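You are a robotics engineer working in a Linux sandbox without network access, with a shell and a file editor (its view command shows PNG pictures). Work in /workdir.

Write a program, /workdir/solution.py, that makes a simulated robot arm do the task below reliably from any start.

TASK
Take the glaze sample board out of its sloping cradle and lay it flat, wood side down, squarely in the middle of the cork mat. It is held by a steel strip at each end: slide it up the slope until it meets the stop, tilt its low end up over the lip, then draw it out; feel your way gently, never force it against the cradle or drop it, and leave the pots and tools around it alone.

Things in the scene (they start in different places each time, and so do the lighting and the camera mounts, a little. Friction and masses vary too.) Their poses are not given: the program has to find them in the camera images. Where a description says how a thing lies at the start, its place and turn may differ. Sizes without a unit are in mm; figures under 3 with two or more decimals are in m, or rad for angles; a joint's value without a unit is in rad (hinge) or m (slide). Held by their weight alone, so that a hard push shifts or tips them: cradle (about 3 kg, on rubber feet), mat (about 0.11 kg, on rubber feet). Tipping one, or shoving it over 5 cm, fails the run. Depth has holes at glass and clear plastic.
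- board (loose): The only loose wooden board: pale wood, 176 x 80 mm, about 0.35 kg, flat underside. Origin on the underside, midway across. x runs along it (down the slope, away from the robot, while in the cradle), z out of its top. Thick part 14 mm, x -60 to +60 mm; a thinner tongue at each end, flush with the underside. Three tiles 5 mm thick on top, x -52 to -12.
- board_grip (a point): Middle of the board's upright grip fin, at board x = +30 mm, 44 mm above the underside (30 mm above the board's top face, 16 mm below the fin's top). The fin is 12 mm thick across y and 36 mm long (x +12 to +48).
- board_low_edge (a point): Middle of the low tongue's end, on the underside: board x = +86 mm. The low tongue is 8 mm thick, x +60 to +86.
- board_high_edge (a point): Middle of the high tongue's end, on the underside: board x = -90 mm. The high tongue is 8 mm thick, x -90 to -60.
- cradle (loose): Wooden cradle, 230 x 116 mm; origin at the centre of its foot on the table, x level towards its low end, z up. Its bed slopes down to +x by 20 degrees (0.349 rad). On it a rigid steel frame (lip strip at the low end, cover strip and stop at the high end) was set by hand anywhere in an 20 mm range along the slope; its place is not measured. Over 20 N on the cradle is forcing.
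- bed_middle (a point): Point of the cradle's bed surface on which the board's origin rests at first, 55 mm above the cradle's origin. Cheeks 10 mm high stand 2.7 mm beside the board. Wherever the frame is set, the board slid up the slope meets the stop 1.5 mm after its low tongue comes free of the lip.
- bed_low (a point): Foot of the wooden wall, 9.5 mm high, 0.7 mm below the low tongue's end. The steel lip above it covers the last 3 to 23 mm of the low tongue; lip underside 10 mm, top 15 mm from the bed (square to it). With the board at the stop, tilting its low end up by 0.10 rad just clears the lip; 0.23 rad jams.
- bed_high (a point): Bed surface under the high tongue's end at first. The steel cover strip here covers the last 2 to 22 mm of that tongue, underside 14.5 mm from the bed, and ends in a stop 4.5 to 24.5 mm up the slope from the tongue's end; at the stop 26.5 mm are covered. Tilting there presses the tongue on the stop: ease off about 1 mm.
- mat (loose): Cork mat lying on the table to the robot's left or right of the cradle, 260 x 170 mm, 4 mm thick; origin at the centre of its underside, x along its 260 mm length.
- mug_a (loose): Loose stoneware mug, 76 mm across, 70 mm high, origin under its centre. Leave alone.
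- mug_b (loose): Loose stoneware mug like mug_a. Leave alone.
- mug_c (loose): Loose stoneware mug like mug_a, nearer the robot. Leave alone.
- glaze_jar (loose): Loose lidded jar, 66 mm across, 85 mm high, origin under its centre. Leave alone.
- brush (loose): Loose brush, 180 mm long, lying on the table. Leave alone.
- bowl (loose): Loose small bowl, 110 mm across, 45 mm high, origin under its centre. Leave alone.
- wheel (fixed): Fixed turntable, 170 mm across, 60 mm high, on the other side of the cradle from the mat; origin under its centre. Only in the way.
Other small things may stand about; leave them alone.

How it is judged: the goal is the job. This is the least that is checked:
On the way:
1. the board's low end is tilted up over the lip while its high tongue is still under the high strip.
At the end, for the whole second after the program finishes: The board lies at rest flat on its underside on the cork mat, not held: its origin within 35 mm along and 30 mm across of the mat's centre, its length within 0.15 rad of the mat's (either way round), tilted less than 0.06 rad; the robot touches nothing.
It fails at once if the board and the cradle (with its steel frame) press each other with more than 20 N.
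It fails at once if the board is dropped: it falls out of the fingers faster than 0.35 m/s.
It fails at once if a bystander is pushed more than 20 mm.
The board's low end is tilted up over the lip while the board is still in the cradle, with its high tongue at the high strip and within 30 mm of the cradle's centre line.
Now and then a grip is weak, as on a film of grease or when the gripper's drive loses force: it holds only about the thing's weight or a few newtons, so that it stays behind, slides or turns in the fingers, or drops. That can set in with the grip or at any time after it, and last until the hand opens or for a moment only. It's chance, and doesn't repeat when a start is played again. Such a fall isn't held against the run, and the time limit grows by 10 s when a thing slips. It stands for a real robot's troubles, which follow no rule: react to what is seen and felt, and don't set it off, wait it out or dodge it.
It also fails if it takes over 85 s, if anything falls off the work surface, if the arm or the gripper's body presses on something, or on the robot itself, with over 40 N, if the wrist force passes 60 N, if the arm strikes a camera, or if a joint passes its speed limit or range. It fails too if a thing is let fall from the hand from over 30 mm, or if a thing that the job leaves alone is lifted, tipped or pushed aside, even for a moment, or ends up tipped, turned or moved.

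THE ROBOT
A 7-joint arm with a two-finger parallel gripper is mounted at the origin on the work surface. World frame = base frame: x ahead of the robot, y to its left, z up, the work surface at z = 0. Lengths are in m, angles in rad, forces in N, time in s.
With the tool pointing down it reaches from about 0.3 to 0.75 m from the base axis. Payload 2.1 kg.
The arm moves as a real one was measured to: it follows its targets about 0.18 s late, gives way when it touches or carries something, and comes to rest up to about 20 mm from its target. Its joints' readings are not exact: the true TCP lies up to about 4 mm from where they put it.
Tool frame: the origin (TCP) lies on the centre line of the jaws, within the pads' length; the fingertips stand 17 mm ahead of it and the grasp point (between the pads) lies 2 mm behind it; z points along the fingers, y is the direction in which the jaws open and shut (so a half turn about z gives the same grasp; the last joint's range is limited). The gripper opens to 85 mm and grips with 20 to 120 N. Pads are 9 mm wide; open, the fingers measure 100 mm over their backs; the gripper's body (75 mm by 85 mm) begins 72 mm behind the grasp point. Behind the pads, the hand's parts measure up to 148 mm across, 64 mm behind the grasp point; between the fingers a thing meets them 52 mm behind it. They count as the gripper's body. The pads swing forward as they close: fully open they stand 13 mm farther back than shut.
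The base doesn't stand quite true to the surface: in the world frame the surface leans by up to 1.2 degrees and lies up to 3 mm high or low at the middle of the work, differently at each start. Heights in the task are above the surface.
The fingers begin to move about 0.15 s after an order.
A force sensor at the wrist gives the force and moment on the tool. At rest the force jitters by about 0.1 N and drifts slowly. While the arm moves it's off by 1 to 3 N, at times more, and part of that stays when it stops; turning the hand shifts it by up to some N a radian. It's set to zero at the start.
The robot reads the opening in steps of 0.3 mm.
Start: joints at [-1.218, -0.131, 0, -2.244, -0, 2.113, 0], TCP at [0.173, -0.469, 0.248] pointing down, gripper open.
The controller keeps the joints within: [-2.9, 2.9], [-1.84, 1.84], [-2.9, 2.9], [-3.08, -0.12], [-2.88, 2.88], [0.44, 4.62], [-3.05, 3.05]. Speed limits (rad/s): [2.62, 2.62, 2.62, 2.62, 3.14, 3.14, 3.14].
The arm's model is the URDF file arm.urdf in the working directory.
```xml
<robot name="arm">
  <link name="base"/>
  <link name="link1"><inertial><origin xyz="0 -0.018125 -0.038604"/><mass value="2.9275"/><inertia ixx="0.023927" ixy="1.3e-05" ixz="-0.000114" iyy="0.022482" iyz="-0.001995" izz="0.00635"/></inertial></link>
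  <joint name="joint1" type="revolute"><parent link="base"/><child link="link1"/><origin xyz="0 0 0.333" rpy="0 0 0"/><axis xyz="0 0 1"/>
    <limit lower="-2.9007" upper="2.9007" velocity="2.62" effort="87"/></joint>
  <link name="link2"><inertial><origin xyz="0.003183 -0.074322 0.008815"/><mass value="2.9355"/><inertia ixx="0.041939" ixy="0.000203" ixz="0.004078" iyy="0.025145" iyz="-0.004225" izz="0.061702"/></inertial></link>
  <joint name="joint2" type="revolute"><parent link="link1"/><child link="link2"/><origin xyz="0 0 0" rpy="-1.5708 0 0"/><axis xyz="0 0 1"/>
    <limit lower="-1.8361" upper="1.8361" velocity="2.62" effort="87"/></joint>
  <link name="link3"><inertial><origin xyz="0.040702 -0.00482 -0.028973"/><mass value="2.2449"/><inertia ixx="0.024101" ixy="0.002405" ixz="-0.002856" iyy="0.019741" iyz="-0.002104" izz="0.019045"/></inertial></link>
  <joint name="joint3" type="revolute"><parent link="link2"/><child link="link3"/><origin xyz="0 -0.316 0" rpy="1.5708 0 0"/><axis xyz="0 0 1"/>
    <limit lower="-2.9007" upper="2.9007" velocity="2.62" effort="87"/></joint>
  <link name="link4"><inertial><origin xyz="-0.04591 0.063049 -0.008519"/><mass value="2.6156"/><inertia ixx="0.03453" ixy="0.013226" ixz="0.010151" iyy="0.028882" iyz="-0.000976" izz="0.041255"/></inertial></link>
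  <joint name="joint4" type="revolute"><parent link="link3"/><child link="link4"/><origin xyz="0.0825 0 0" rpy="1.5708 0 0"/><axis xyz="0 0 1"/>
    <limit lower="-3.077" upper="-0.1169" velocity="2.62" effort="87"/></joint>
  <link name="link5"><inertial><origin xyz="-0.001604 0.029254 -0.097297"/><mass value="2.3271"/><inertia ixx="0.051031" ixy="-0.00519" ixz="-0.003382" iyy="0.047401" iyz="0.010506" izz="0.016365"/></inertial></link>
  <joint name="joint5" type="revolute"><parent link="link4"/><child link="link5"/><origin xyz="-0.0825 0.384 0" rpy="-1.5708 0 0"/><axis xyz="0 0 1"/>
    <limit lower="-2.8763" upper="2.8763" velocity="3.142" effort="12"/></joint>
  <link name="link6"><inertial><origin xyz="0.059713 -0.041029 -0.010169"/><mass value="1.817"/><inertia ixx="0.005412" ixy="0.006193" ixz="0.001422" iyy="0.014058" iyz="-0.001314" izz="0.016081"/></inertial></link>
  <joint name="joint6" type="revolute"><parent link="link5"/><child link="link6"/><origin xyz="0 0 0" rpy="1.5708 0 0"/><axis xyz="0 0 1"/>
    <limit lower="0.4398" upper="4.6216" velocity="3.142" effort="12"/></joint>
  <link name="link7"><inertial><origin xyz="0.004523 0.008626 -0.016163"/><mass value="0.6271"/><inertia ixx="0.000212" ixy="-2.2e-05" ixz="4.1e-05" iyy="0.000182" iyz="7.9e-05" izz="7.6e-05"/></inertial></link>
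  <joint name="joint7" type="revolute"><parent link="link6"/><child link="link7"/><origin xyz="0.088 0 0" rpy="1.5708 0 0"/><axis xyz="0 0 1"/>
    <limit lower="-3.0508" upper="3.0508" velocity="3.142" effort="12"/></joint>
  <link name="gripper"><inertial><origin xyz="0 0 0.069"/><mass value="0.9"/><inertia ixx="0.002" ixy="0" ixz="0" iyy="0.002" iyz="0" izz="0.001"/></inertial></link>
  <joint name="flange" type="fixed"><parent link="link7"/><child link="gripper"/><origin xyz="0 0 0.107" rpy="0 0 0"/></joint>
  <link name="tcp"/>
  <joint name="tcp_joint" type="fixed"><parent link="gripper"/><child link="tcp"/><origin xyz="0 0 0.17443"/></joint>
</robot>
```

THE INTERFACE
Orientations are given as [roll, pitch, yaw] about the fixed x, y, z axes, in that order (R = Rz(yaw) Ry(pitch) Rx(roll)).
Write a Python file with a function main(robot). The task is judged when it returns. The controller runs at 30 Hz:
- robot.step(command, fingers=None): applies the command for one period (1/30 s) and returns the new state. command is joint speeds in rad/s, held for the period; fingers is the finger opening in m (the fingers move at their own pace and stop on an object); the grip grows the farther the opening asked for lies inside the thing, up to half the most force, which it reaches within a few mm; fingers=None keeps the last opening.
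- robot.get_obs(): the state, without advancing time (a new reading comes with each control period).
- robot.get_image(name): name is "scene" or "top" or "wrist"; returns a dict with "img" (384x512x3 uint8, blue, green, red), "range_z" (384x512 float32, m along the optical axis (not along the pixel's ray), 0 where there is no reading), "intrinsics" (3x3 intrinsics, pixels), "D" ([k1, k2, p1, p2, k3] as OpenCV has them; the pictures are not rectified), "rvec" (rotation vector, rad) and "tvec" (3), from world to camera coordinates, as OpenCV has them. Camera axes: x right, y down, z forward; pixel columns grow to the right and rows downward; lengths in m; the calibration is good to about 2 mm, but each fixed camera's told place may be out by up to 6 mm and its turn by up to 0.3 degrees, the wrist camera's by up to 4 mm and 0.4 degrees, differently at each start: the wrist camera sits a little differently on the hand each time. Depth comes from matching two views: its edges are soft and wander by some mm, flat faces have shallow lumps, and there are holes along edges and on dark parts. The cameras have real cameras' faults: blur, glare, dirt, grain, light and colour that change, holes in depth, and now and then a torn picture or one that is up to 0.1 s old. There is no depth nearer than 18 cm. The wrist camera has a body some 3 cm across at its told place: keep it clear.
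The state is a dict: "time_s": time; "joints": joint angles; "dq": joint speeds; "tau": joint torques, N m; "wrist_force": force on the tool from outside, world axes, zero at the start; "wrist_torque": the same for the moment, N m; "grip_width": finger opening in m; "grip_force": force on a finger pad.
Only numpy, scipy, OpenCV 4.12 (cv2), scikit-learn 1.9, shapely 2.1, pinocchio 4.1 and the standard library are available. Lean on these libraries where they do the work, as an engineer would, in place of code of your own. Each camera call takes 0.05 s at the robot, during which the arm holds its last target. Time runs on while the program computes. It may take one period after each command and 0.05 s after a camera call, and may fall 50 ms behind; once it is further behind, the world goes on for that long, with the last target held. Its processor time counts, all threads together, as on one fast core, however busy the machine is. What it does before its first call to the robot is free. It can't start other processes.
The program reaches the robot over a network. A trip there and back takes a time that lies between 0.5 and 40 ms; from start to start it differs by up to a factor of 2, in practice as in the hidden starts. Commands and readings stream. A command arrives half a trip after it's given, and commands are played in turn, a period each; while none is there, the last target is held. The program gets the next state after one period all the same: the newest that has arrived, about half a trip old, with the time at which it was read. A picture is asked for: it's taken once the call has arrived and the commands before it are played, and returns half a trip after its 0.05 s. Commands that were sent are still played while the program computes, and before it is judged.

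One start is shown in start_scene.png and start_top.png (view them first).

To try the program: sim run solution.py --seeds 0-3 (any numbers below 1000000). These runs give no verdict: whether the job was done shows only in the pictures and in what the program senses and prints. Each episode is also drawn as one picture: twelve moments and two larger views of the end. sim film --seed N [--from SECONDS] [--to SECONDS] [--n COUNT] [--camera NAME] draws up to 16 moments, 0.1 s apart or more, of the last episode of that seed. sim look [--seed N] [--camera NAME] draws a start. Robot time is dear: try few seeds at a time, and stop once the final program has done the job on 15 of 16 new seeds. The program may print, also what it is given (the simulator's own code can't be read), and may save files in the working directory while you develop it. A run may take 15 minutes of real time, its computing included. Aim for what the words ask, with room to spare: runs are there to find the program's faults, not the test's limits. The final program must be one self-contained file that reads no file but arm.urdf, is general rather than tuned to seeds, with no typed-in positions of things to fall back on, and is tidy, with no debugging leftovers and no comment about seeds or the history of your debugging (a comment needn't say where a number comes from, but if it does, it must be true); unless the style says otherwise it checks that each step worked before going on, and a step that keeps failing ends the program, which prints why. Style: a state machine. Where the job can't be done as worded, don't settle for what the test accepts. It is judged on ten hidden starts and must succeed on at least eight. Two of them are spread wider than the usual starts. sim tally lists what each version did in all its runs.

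View /workdir/start_scene.png

View /workdir/start_top.png

```bash
cd /workdir; ls -la; sim --help; sim run --help; sim look --help; sim film --help; nproc; python3 -V
```

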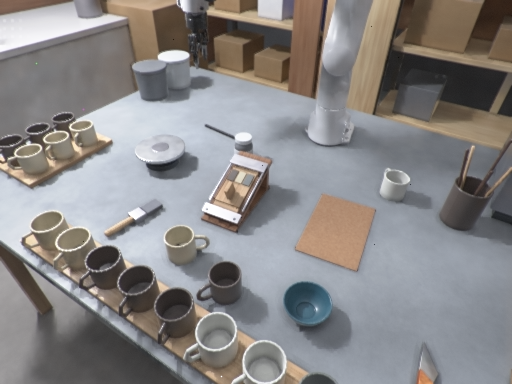

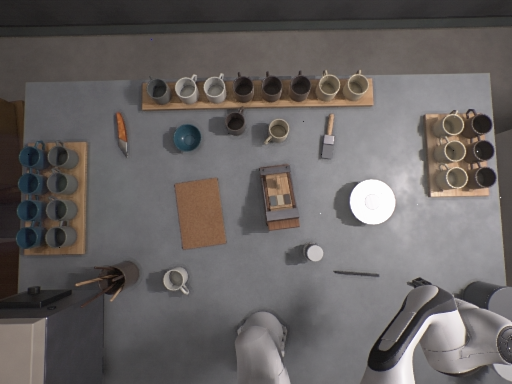

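```text
total 492
drwxr-xr-x  3 agent agent   4096 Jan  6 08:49 .
drwxr-xr-x 23 root  root    4096 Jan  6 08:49 ..
-rw-r--r--  1 agent agent   3549 Jan  1  1970 arm.urdf
drwxr-xr-x  2 agent agent   4096 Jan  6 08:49 pics
-rw-r--r--  1 agent agent 252990 Jan  1  1970 start_scene.png
-rw-r--r--  1 agent agent 230233 Jan  1  1970 start_top.png
usage: sim [-h] {run,look,film,tally} ...

positional arguments:
  {run,look,film,tally}

options:
  -h, --help            show this help message and exit
usage: sim run [-h] [--seeds SEEDS] [--film] program

positional arguments:
  program

options:
  -h, --help     show this help message and exit
  --seeds SEEDS
  --film
usage: sim look [-h] [--seed SEED] [--camera CAMERA]

options:
  -h, --help       show this help message and exit
  --seed SEED
  --camera CAMERA
usage: sim film [-h] [--seed SEED] [--from START] [--to STOP] [--n N]
                [--camera CAMERA]

options:
  -h, --help       show this help message and exit
  --seed SEED
  --from START
  --to STOP
  --n N
  --camera CAMERA
4
Python 3.13.15
```

```bash
cd /workdir; sim look --seed 1 --camera wrist; sim look --seed 1 --camera top; sim look --seed 2; ls -la pics; sim tally; python3 -c "
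import cv2
a=cv2.imread('start_scene.png')[130:250,180:300];b=cv2.imread('start_top.png')[140:260,220:340]
cv2.imwrite('z.png',cv2.resize(cv2.hconcat([a,b]),None,fx=6,fy=6,interpolation=cv2.INTER_CUBIC))"
```

View /workdir/z.png

```text
picture: /workdir/pics/look_1.png
picture: /workdir/pics/look_2.png
picture: /workdir/pics/look_3.png
total 716
drwxr-xr-x 2 agent agent   4096 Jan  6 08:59 .
drwxr-xr-x 3 agent agent   4096 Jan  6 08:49 ..
-rw-r--r-- 1 agent agent 225607 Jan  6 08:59 look_1.png
-rw-r--r-- 1 agent agent 235577 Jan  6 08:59 look_2.png
-rw-r--r-- 1 agent agent 256435 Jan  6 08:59 look_3.png
no runs yet
```

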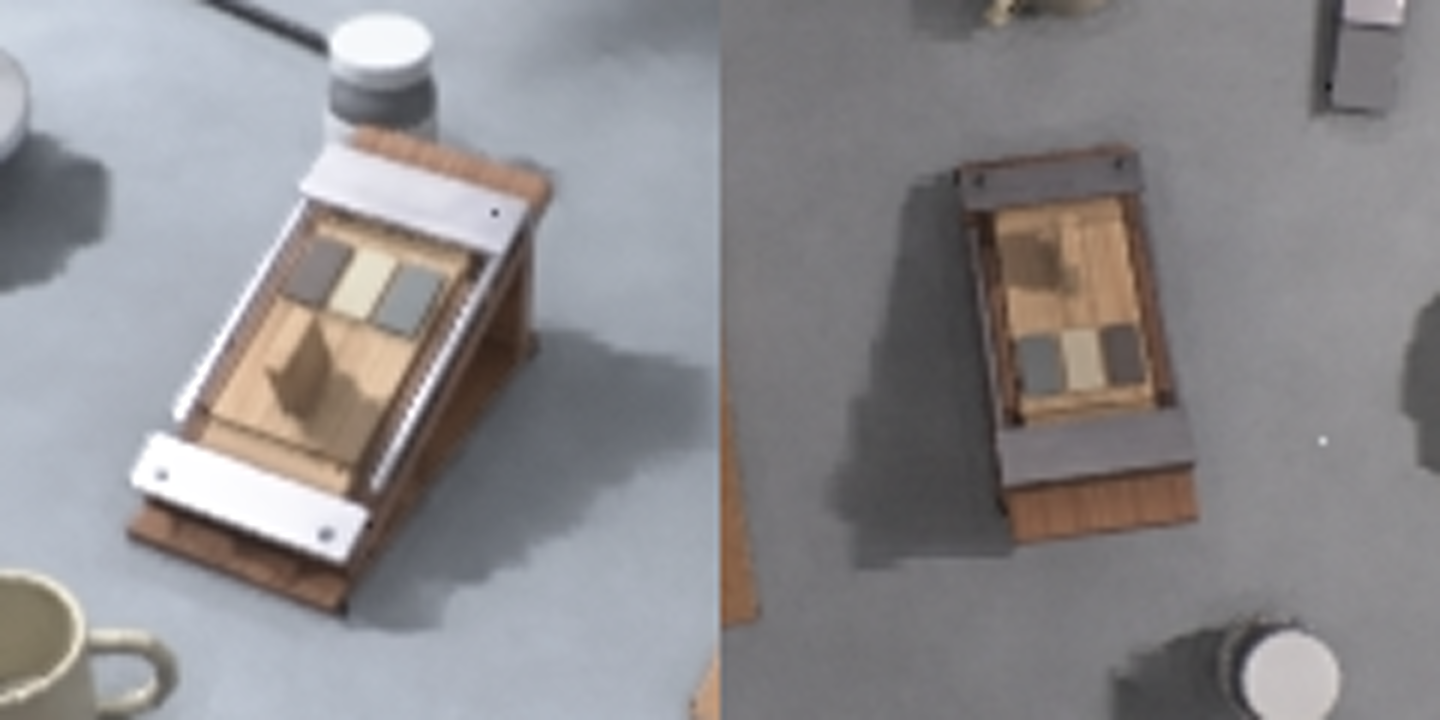

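View /workdir/pics/look_1.png

View /workdir/pics/look_2.png

View /workdir/pics/look_3.png

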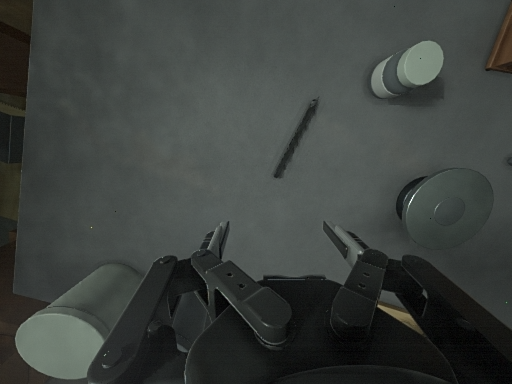

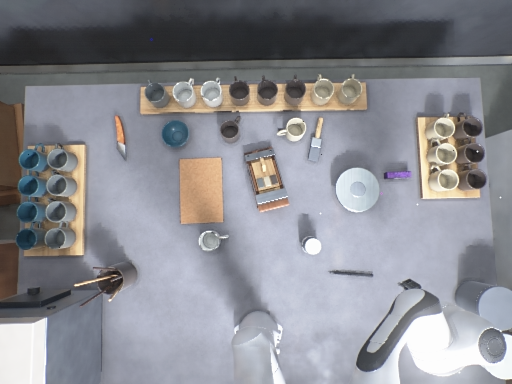

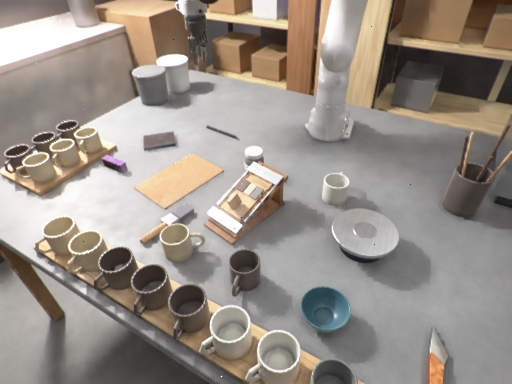

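```bash
cd /workdir; mkdir -p data; cat > grab.py <<'E'
import pickle, numpy as np, os, time
def main(robot):
    o=robot.get_obs()
    d={n:robot.get_image(n) for n in ("top","scene","wrist")}
    d['top2']=robot.get_image('top')
    d['obs']=o
    k=len([f for f in os.listdir('data') if f.startswith('s')])
    pickle.dump(d,open('data/s%d_%d.pkl'%(k,int(time.time()*1000)%100000),'wb'))
    print(o)
    for n in ("top","scene","wrist"): print(n,{k:v for k,v in d[n].items() if k not in('img','range_z')})
E
sim run grab.py --seeds 0-5; ls data
```

```text
seed 0: ran (1.57 s)
  peaks (forces smoothed over 0.04 s; joint_speed as a share of its limit): {'wrist_N': 0.04, 'joint_speed': 0.0}
  printed:
    {'time_s': 0.0, 'joints': array([-1.21802345e+00, -1.31833873e-01,  4.54663584e-05, -2.24673076e+00,
            2.98933866e-08,  2.11247763e+00,  4.47502993e-05]), 'dq': array([-0.00071951, -0.00051374, -0.00093356, -0.00015849,  0.0001414 ,
            0.00131939,  0.00035507]), 'tau': array([ -0.12711754, -26.25185798,  -0.2097406 ,  23.61039509,
             0.68378629,   2.51945381,   0.06368863]), 'wrist_force': array([0., 0., 0.]), 'wrist_torque': array([-0.00328486, -0.00212477, -0.00494095]), 'grip_force': 0.0, 'grip_width': 0.085365}
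    top {'intrinsics': array([[312.088,   0.   , 254.596],
           [  0.   , 311.704, 193.084],
           [  0.   ,   0.   ,   1.   ]]), 'D': array([-5.351e-02,  6.217e-02,  3.000e-05,  8.800e-04, -2.040e-02]), 'rvec': array([ 2.17491683, -2.19163075,  0.06337258]), 'tvec': array([3.88429051e-05, 5.27624952e-01, 1.18704093e+00])}
    scene {'intrinsics': array([[347.904,   0.   , 258.196],
           [  0.   , 347.456, 191.476],
           [  0.   ,   0.   ,   1.   ]]), 'D': array([-5.412e-02,  6.110e-02, -9.800e-04, -9.000e-05, -2.060e-02]), 'rvec': array([ 1.24293378,  2.20202287, -0.98734302]), 'tvec': array([ 0.24862   , -0.2323207 ,  1.39319205])}
    wrist {'intrinsics': array([[187.10352554,   0.        , 254.1398682 ],
           [  0.        , 186.66701812, 190.32965404],
           [  0.        ,   0.        ,   1.        ]]), 'D': array([0., 0., 0., 0., 0.]), 'rvec': array([-2.8361558 , -0.50457223, -0.06727777]), 'tvec': array([ 0.02157105, -0.51708567,  0.27653817])}
seed 1: ran (1.55 s)
  peaks (forces smoothed over 0.04 s; joint_speed as a share of its limit): {'wrist_N': 0.05, 'joint_speed': 0.0}
  printed:
    {'time_s': 0.0, 'joints': array([-1.21799495e+00, -1.31806640e-01,  5.35093413e-06, -2.24675818e+00,
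            7.98665052e-06,  2.11255235e+00, -1.17884841e-05]), 'dq': array([-0.00071691,  0.00017118,  0.00087889,  0.00070808,  0.00069357,
            0.00091133,  0.00023552]), 'tau': array([  0.39419983, -26.36855321,   0.38912564,  23.6093633 ,
             0.72710218,   2.52158343,   0.06282064]), 'wrist_force': array([0., 0., 0.]), 'wrist_torque': array([ 0.00487578, -0.01115555,  0.00330048]), 'grip_force': 0.0, 'grip_width': 0.085365}
    top {'intrinsics': array([[312.088,   0.   , 254.596],
           [  0.   , 311.704, 193.084],
           [  0.   ,   0.   ,   1.   ]]), 'D': array([-5.351e-02,  6.217e-02,  3.000e-05,  8.800e-04, -2.040e-02]), 'rvec': array([ 2.16839287, -2.21263448,  0.06605168]), 'tvec': array([0.02141496, 0.52359269, 1.20972107])}
    scene {'intrinsics': array([[347.904,   0.   , 258.196],
           [  0.   , 347.456, 191.476],
           [  0.   ,   0.   ,   1.   ]]), 'D': array([-5.412e-02,  6.110e-02, -9.800e-04, -9.000e-05, -2.060e-02]), 'rvec': array([ 1.26536582,  2.14487488, -1.01015704]), 'tvec': array([ 0.22529613, -0.23713861,  1.37575953])}
    wrist {'intrinsics': array([[187.10352554,   0.        , 254.1398682 ],
           [  0.        , 186.66701812, 190.32965404],
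           [  0.        ,   0.        ,   1.        ]]), 'D': array([0., 0., 0., 0., 0.]), 'rvec': array([-2.83615679, -0.50457251, -0.06727754]), 'tvec': array([ 0.02157069, -0.51708505,  0.27653654])}
seed 2: ran (1.57 s)
  peaks (forces smoothed over 0.04 s; joint_speed as a share of its limit): {'wrist_N': 0.06, 'joint_speed': 0.0}
  printed:
    {'time_s': 0.0, 'joints': array([-1.21795645e+00, -1.31806783e-01,  2.38321132e-05, -2.24673383e+00,
           -2.32564496e-05,  2.11257679e+00,  7.21333873e-06]), 'dq': array([ 4.45704900e-04,  9.78412388e-05,  4.41778821e-04, -6.71120611e-04,
            4.13529074e-04,  2.81898002e-04, -1.96594659e-05]), 'tau': array([-2.49356638e-01, -2.62140443e+01, -3.86517637e-01,  2.36188384e+01,
            6.92685042e-01,  2.52479042e+00,  2.08119054e-02]), 'wrist_force': array([0., 0., 0.]), 'wrist_torque': array([ 0.00122795,  0.00640628, -0.0034891 ]), 'grip_force': 0.0, 'grip_width': 0.085365}
    top {'intrinsics': array([[312.088,   0.   , 254.596],
           [  0.   , 311.704, 193.084],
           [  0.   ,   0.   ,   1.   ]]), 'D': array([-5.351e-02,  6.217e-02,  3.000e-05,  8.800e-04, -2.040e-02]), 'rvec': array([ 2.20444836, -2.1716437 ,  0.09562577]), 'tvec': array([-0.01147138,  0.52944849,  1.20590784])}
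    scene {'intrinsics': array([[347.904,   0.   , 258.196],
           [  0.   , 347.456, 191.476],
           [  0.   ,   0.   ,   1.   ]]), 'D': array([-5.412e-02,  6.110e-02, -9.800e-04, -9.000e-05, -2.060e-02]), 'rvec': array([ 1.2607864 ,  2.19756573, -1.01736305]), 'tvec': array([ 0.26948948, -0.24580088,  1.3949313 ])}
    wrist {'intrinsics': array([[187.10352554,   0.        , 254.1398682 ],
           [  0.        , 186.66701812, 190.32965404],
           [  0.        ,   0.        ,   1.        ]]), 'D': array([0., 0., 0., 0., 0.]), 'rvec': array([-2.83615556, -0.50457187, -0.06727768]), 'tvec': array([ 0.02156104, -0.51708385,  0.27653826])}
seed 3: ran (1.57 s)
  peaks (forces smoothed over 0.04 s; joint_speed as a share of its limit): {'wrist_N': 0.07, 'joint_speed': 0.0}
  printed:
    {'time_s': 0.0, 'joints': array([-1.21798030e+00, -1.31813125e-01,  7.67002639e-06, -2.24673970e+00,
            4.66153494e-05,  2.11253710e+00,  1.61268040e-05]), 'dq': array([ 5.65282757e-05,  1.57263172e-04, -3.46184651e-04, -1.05873450e-03,
           -1.06056144e-04, -2.90094865e-04,  9.52771026e-04]), 'tau': array([ -0.53238274, -26.55244021,  -0.7263399 ,  23.47533041,
             0.67933371,   2.51982854,   0.07271698]), 'wrist_force': array([0., 0., 0.]), 'wrist_torque': array([-0.00324504, -0.00451119, -0.0068984 ]), 'grip_force': 0.0, 'grip_width': 0.085365}
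    top {'intrinsics': array([[312.088,   0.   , 254.596],
           [  0.   , 311.704, 193.084],
           [  0.   ,   0.   ,   1.   ]]), 'D': array([-5.351e-02,  6.217e-02,  3.000e-05,  8.800e-04, -2.040e-02]), 'rvec': array([ 2.20764463, -2.15700784,  0.05148165]), 'tvec': array([0.01066869, 0.5056343 , 1.21120777])}
    scene {'intrinsics': array([[347.904,   0.   , 258.196],
           [  0.   , 347.456, 191.476],
           [  0.   ,   0.   ,   1.   ]]), 'D': array([-5.412e-02,  6.110e-02, -9.800e-04, -9.000e-05, -2.060e-02]), 'rvec': array([ 1.27882477,  2.2034962 , -1.00144339]), 'tvec': array([ 0.26390362, -0.2546084 ,  1.38477212])}
    wrist {'intrinsics': array([[187.10352554,   0.        , 254.1398682 ],
           [  0.        , 186.66701812, 190.32965404],
           [  0.        ,   0.        ,   1.        ]]), 'D': array([0., 0., 0., 0., 0.]), 'rvec': array([-2.83615438, -0.50459662, -0.06727783]), 'tvec': array([ 0.02156825, -0.51708276,  0.27653765])}
seed 4: ran (1.55 s)
  peaks (forces smoothed over 0.04 s; joint_speed as a share of its limit): {'wrist_N': 0.04, 'joint_speed': 0.0}
  printed:
    {'time_s': 0.0, 'joints': array([-1.21798816e+00, -1.31805849e-01,  1.56579693e-05, -2.24671367e+00,
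            1.39636895e-05,  2.11253505e+00, -4.60662878e-05]), 'dq': array([-2.39049391e-04, -3.70409262e-04, -3.10140196e-04,  1.56518714e-04,
            1.97847999e-04,  6.13895329e-05,  5.93902517e-04]), 'tau': array([ 3.07799692e-01, -2.65453773e+01,  2.30612576e-01,  2.35392971e+01,
            6.79944907e-01,  2.55319346e+00,  1.12052070e-02]), 'wrist_force': array([0., 0., 0.]), 'wrist_torque': array([ 0.0128132 , -0.00920298,  0.01375991]), 'grip_force': 0.0, 'grip_width': 0.085365}
    top {'intrinsics': array([[312.088,   0.   , 254.596],
           [  0.   , 311.704, 193.084],
           [  0.   ,   0.   ,   1.   ]]), 'D': array([-5.351e-02,  6.217e-02,  3.000e-05,  8.800e-04, -2.040e-02]), 'rvec': array([ 2.1929551 , -2.16790748,  0.06211781]), 'tvec': array([0.01051418, 0.52990053, 1.2116334 ])}
    scene {'intrinsics': array([[347.904,   0.   , 258.196],
           [  0.   , 347.456, 191.476],
           [  0.   ,   0.   ,   1.   ]]), 'D': array([-5.412e-02,  6.110e-02, -9.800e-04, -9.000e-05, -2.060e-02]), 'rvec': array([ 1.26410132,  2.14575381, -1.04094224]), 'tvec': array([ 0.22016302, -0.21524691,  1.41500085])}
    wrist {'intrinsics': array([[187.10352554,   0.        , 254.1398682 ],
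           [  0.        , 186.66701812, 190.32965404],
           [  0.        ,   0.        ,   1.        ]]), 'D': array([0., 0., 0., 0., 0.]), 'rvec': array([-2.8361577 , -0.50457262, -0.06727723]), 'tvec': array([ 0.02157408, -0.51708492,  0.27653621])}
seed 5: ran (1.55 s)
  peaks (forces smoothed over 0.04 s; joint_speed as a share of its limit): {'wrist_N': 0.05, 'joint_speed': 0.0}
  printed:
    {'time_s': 0.0, 'joints': array([-1.21798202e+00, -1.31836857e-01,  8.24883278e-06, -2.24677973e+00,
            1.94999773e-05,  2.11249987e+00, -5.45525839e-05]), 'dq': array([-3.94090050e-04, -5.75191445e-04,  2.18434044e-05,  4.30278441e-04,
            1.22390393e-04, -1.01478816e-03, -5.65734125e-04]), 'tau': array([ -0.15549416, -26.13428594,  -0.27396079,  23.59834604,
             0.66959481,   2.52420206,   0.07964749]), 'wrist_force': array([0., 0., 0.]), 'wrist_torque': array([-0.00108286,  0.00289848,  0.0046463 ]), 'grip_force': 0.0, 'grip_width': 0.085365}
    top {'intrinsics': array([[312.088,   0.   , 254.596],
           [  0.   , 311.704, 193.084],
           [  0.   ,   0.   ,   1.   ]]), 'D': array([-5.351e-02,  6.217e-02,  3.000e-05,  8.800e-04, -2.040e-02]), 'rvec': array([ 2.17276784, -2.20822114,  0.06868737]), 'tvec': array([0.00723636, 0.51457354, 1.19888138])}
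    scene {'intrinsics': array([[347.904,   0.   , 258.196],
           [  0.   , 347.456, 191.476],
           [  0.   ,   0.   ,   1.   ]]), 'D': array([-5.412e-02,  6.110e-02, -9.800e-04, -9.000e-05, -2.060e-02]), 'rvec': array([ 1.2119656 ,  2.20668308, -0.98910629]), 'tvec': array([ 0.27496481, -0.22458133,  1.38216814])}
    wrist {'intrinsics': array([[187.10352554,   0.        , 254.1398682 ],
           [  0.        , 186.66701812, 190.32965404],
           [  0.        ,   0.        ,   1.        ]]), 'D': array([0., 0., 0., 0., 0.]), 'rvec': array([-2.8361553 , -0.50457227, -0.06727765]), 'tvec': array([ 0.02156104, -0.51708435,  0.27653957])}
6 run
s0_3754.pkl
s1_3965.pkl
s2_4741.pkl
s3_5051.pkl
s4_8499.pkl
s5_8627.pkl
```

```bash
cd /workdir; cat > an.py <<'E'
import pickle,glob,cv2,numpy as np,pinocchio as pin
np.set_printoptions(precision=4,suppress=True)
m=pin.buildModelFromUrdf('arm.urdf');d=m.createData();f=m.getFrameId('tcp')
def cloud(im):
    h,w=im['range_z'].shape
    uv=np.stack(np.meshgrid(np.arange(w),np.arange(h)),-1).reshape(-1,1,2).astype(np.float32)
    r=cv2.undistortPoints(uv,im['intrinsics'],im['D']).reshape(h,w,2)
    p=np.dstack([r,np.ones((h,w))])*im['range_z'][...,None]
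    R=cv2.Rodrigues(im['rvec'])[0]
    return (p-im['tvec'])@R
if __name__=='__main__':
  rows=[]
  for fn in sorted(glob.glob('data/s*')):
    D=pickle.load(open(fn,'rb'))
    pin.framesForwardKinematics(m,d,D['obs']['joints']);T=d.oMf[f].homogeneous
    w=D['wrist'];C=np.eye(4);C[:3,:3]=cv2.Rodrigues(w['rvec'])[0];C[:3,3]=w['tvec']
    if not rows: print(T);print(np.linalg.inv(C@T))
    P=cloud(D['top']);z=P[...,2]
    v=cv2.applyColorMap(np.clip((z+.02)/.14*255,0,255).astype(np.uint8),cv2.COLORMAP_TURBO);v[D['top']['range_z']==0]=0
    rows.append(cv2.vconcat([D['top']['img'][80:320,110:410],v[80:320,110:410]]))
  cv2.imwrite('z.png',cv2.resize(cv2.vconcat([cv2.hconcat(rows[:3]),cv2.hconcat(rows[3:])]),None,fx=1.6,fy=1.6))
E
python3 an.py
```

View /workdir/z.png

```text
[[ 0.3456 -0.9384 -0.0008  0.1724]
 [-0.9384 -0.3456  0.0022 -0.4681]
 [-0.0024  0.     -1.      0.2473]
 [ 0.      0.      0.      1.    ]]
[[ 0.0007  0.9647  0.2635 -0.0723]
 [-1.      0.0007  0.      0.0219]
 [-0.0002 -0.2635  0.9647 -0.1546]
 [ 0.      0.      0.      1.    ]]
```

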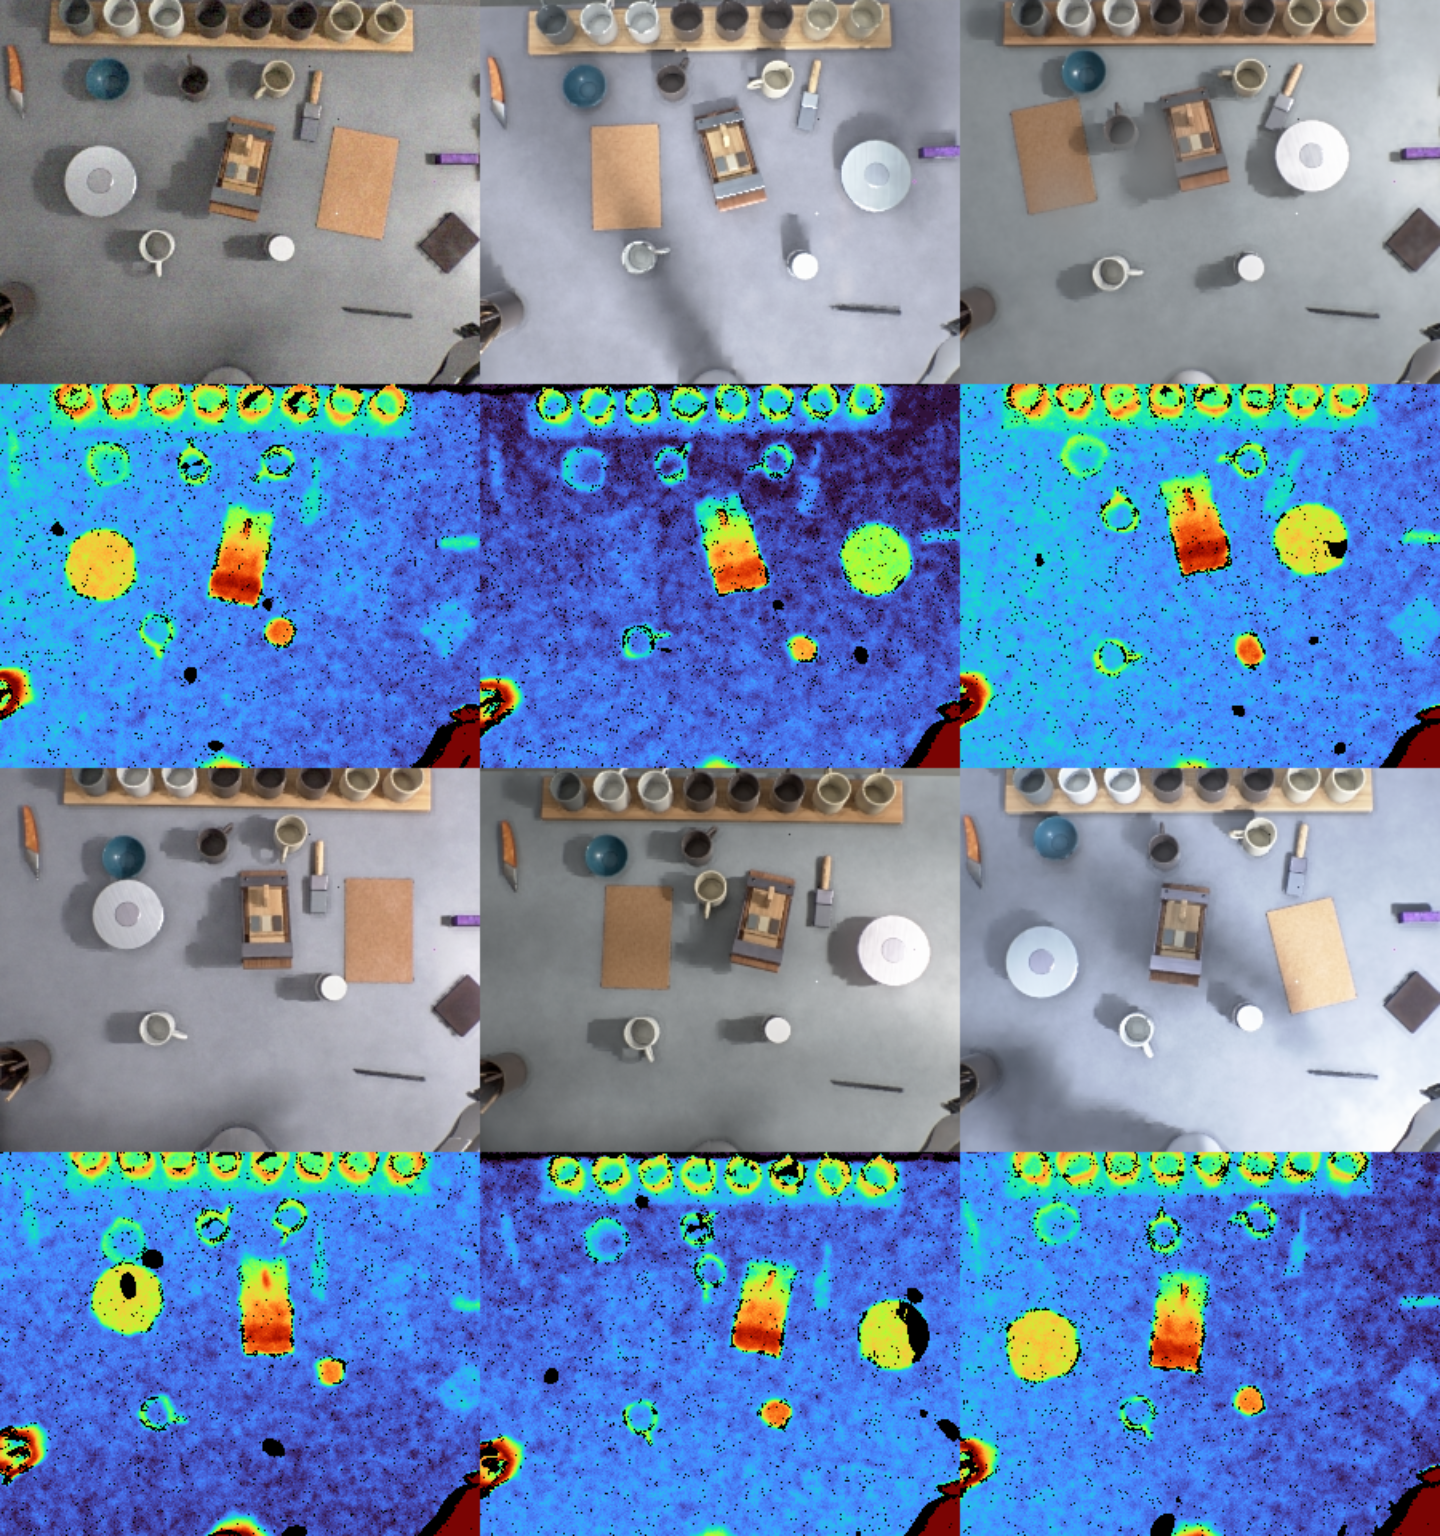

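```bash
cd /workdir; cat > coarse.py <<'E'
import numpy as np, cv2, pinocchio as pin
from an import cloud
def table_plane(P,ok):
    m=ok&(P[...,0]>.25)&(P[...,0]<.8)&(abs(P[...,1])<.5)&(abs(P[...,2])<.03)
    p=P[m][::5];A=np.c_[p[:,:2],np.ones(len(p))];k=np.ones(len(p),bool)
    for t in(.012,.006,.004,.004):
        c=np.linalg.lstsq(A[k],p[k,2],rcond=None)[0];k=abs(A@c-p[:,2])<t
    return c
def find_cradle(im):
    P=cloud(im);ok=im['range_z']>0;c=table_plane(P,ok)
    h=P[...,2]-P[...,:2]@c[:2]-c[2]
    m=(ok&(h>.018)&(h<.14)&(P[...,0]>.25)&(P[...,0]<.85)&(abs(P[...,1])<.5)).astype(np.uint8)
    m=cv2.morphologyEx(m,cv2.MORPH_CLOSE,np.ones((3,3)));m=cv2.morphologyEx(m,cv2.MORPH_OPEN,np.ones((11,11)))
    n,l=cv2.connectedComponents(m)
    for i in range(1,n):
        k=(l==i)&ok;p=P[k];A=np.c_[p[:,:2],np.ones(len(p))];g=np.linalg.lstsq(A,h[k],rcond=None)[0]
        if .25<np.hypot(*g[:2])<.45 and len(p)>800:
            (cx,cy),(a,b),an=cv2.minAreaRect(p[:,:2].astype(np.float32))
            u=np.linalg.eigh(np.cov(p[:,:2].T))[1][:,1];u*=np.sign(-u@g[:2])
            return np.array([cx,cy,c@[cx,cy,1]]),np.arctan2(u[1],u[0]),c
if __name__=='__main__':
    import glob,pickle
    for f in sorted(glob.glob('data/s*')): print(find_cradle(pickle.load(open(f,'rb'))['top']))
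E
python3 coarse.py
cat > exp1.py <<'E'
import sys; sys.path.insert(0,'/workdir')
E
python3 - <<'E'
src=open('/workdir/an.py').read().split("if __name__")[0]+open('/workdir/coarse.py').read().replace('from an import cloud','').split("if __name__")[0]
src+='''
import time
from scipy.spatial.transform import Rotation as Rot
DT=1/30
def fk(q):
    pin.framesForwardKinematics(m,d,q);return d.oMf[f].copy()
def ik(T,q):
    q=q.copy()
    for i in range(20):
        X=fk(q);e=np.r_[T.translation-X.translation,pin.log3(T.rotation@X.rotation.T)]
        J=pin.computeFrameJacobian(m,d,q,f,pin.LOCAL_WORLD_ALIGNED)
        J=np.vstack([J,[0,0,1,0,0,0,0]]);e=np.r_[e,-q[2]]
        q+=np.linalg.solve(J.T@J+1e-6*np.eye(7),J.T@e)
        if abs(e).max()<1e-6:break
    return q
def main(robot):
    top=robot.get_image('top');o=robot.get_obs()
    p,yaw,c=find_cradle(top)
    B=pin.SE3(Rot.from_euler('xyz',[0,.349,yaw]).as_matrix(),p+[0,0,.055])
    S=dict(q=np.array([-1.218,-.131,0,-2.244,0,2.113,0]));log=[];ims=[]
    def step(q,g=None):
        o=robot.step((q-S['q'])/DT,g);S['q']=q;log.append((q,o))
    def goj(q,T):
        q0=S['q'];n=int(T*30)
        for i in range(1,n+1):
            s=i/n;step(q0+(q-q0)*s**3*(10-15*s+6*s*s))
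    def wait(T,g=None):
        for i in range(int(T*30)):step(S['q'],g)
    def pose(x,y,z,th=0):
        return B*pin.SE3(Rot.from_euler('xyz',[np.pi,th,0]).as_matrix(),np.array([x,y,z]))
    def snap():
        ims.append((robot.get_image('wrist'),robot.get_obs()))
    goj(ik(pose(.06,0,.16),S['q']),2.5);wait(.7);snap();snap()
    goj(ik(pose(.05,0,.11),S['q']),1);wait(.7);snap();snap()
    wait(1.0,0.012);snap()
    if FULL:
      for a,b,T in (((.05,0,.11,0),(.02,0,.11,0),3),((.02,0,.11,0),(.02,0,.13,-.15),3),((.02,0,.13,-.15),(.05,0,.13,-.15),2),((.05,0,.13,-.15),(.05,.02,.13,-.15),2)):
        for s in np.linspace(0,1,T*30): step(ik(pose(*(np.array(a)*(1-s)+np.array(b)*s)),S['q']))
        wait(.7)
    pickle.dump(dict(log=log,ims=ims,top=top,B=B.homogeneous),open('data/e_%d.pkl'%(int(p[0]*1e4)),'wb'))
FULL=True
'''
open('/workdir/exp1.py','w').write(src)
E
sim run exp1.py --seeds 0-1; ls data
```

```text
(array([ 0.5547, -0.0296,  0.0054]), np.float64(-0.18020471428618515), array([0.0073, 0.0133, 0.0017]))
(array([ 0.5765, -0.0378, -0.0088]), np.float64(0.2761916021203855), array([-0.0168,  0.0051,  0.0011]))
(array([ 0.626 , -0.0118,  0.008 ]), np.float64(0.25174162554689217), array([0.    , 0.0132, 0.0081]))
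(array([ 0.5727, -0.0621,  0.001 ]), np.float64(0.08406127264349834), array([ 0.0197,  0.0016, -0.0102]))
(array([ 0.5975, -0.1054,  0.0001]), np.float64(-0.22056408395158203), array([-0.0133, -0.0035,  0.0077]))
(array([0.5478, 0.0312, 0.0008]), np.float64(-0.1179395452161888), array([-0.0007,  0.0167,  0.0007]))
seed 0: ran (20.42 s)
  peaks (forces smoothed over 0.04 s; joint_speed as a share of its limit): {'wrist_N': 7.71, 'joint_speed': 0.99}
seed 1: ran (20.38 s)
  peaks (forces smoothed over 0.04 s; joint_speed as a share of its limit): {'wrist_N': 1.35, 'joint_speed': 0.39}
seed 0 drawn, picture: /workdir/pics/film_8_0.png
seed 1 drawn, picture: /workdir/pics/film_8_1.png
2 run
e_5764.pkl
e_6259.pkl
s0_3754.pkl
s1_3965.pkl
s2_4741.pkl
s3_5051.pkl
s4_8499.pkl
s5_8627.pkl
```

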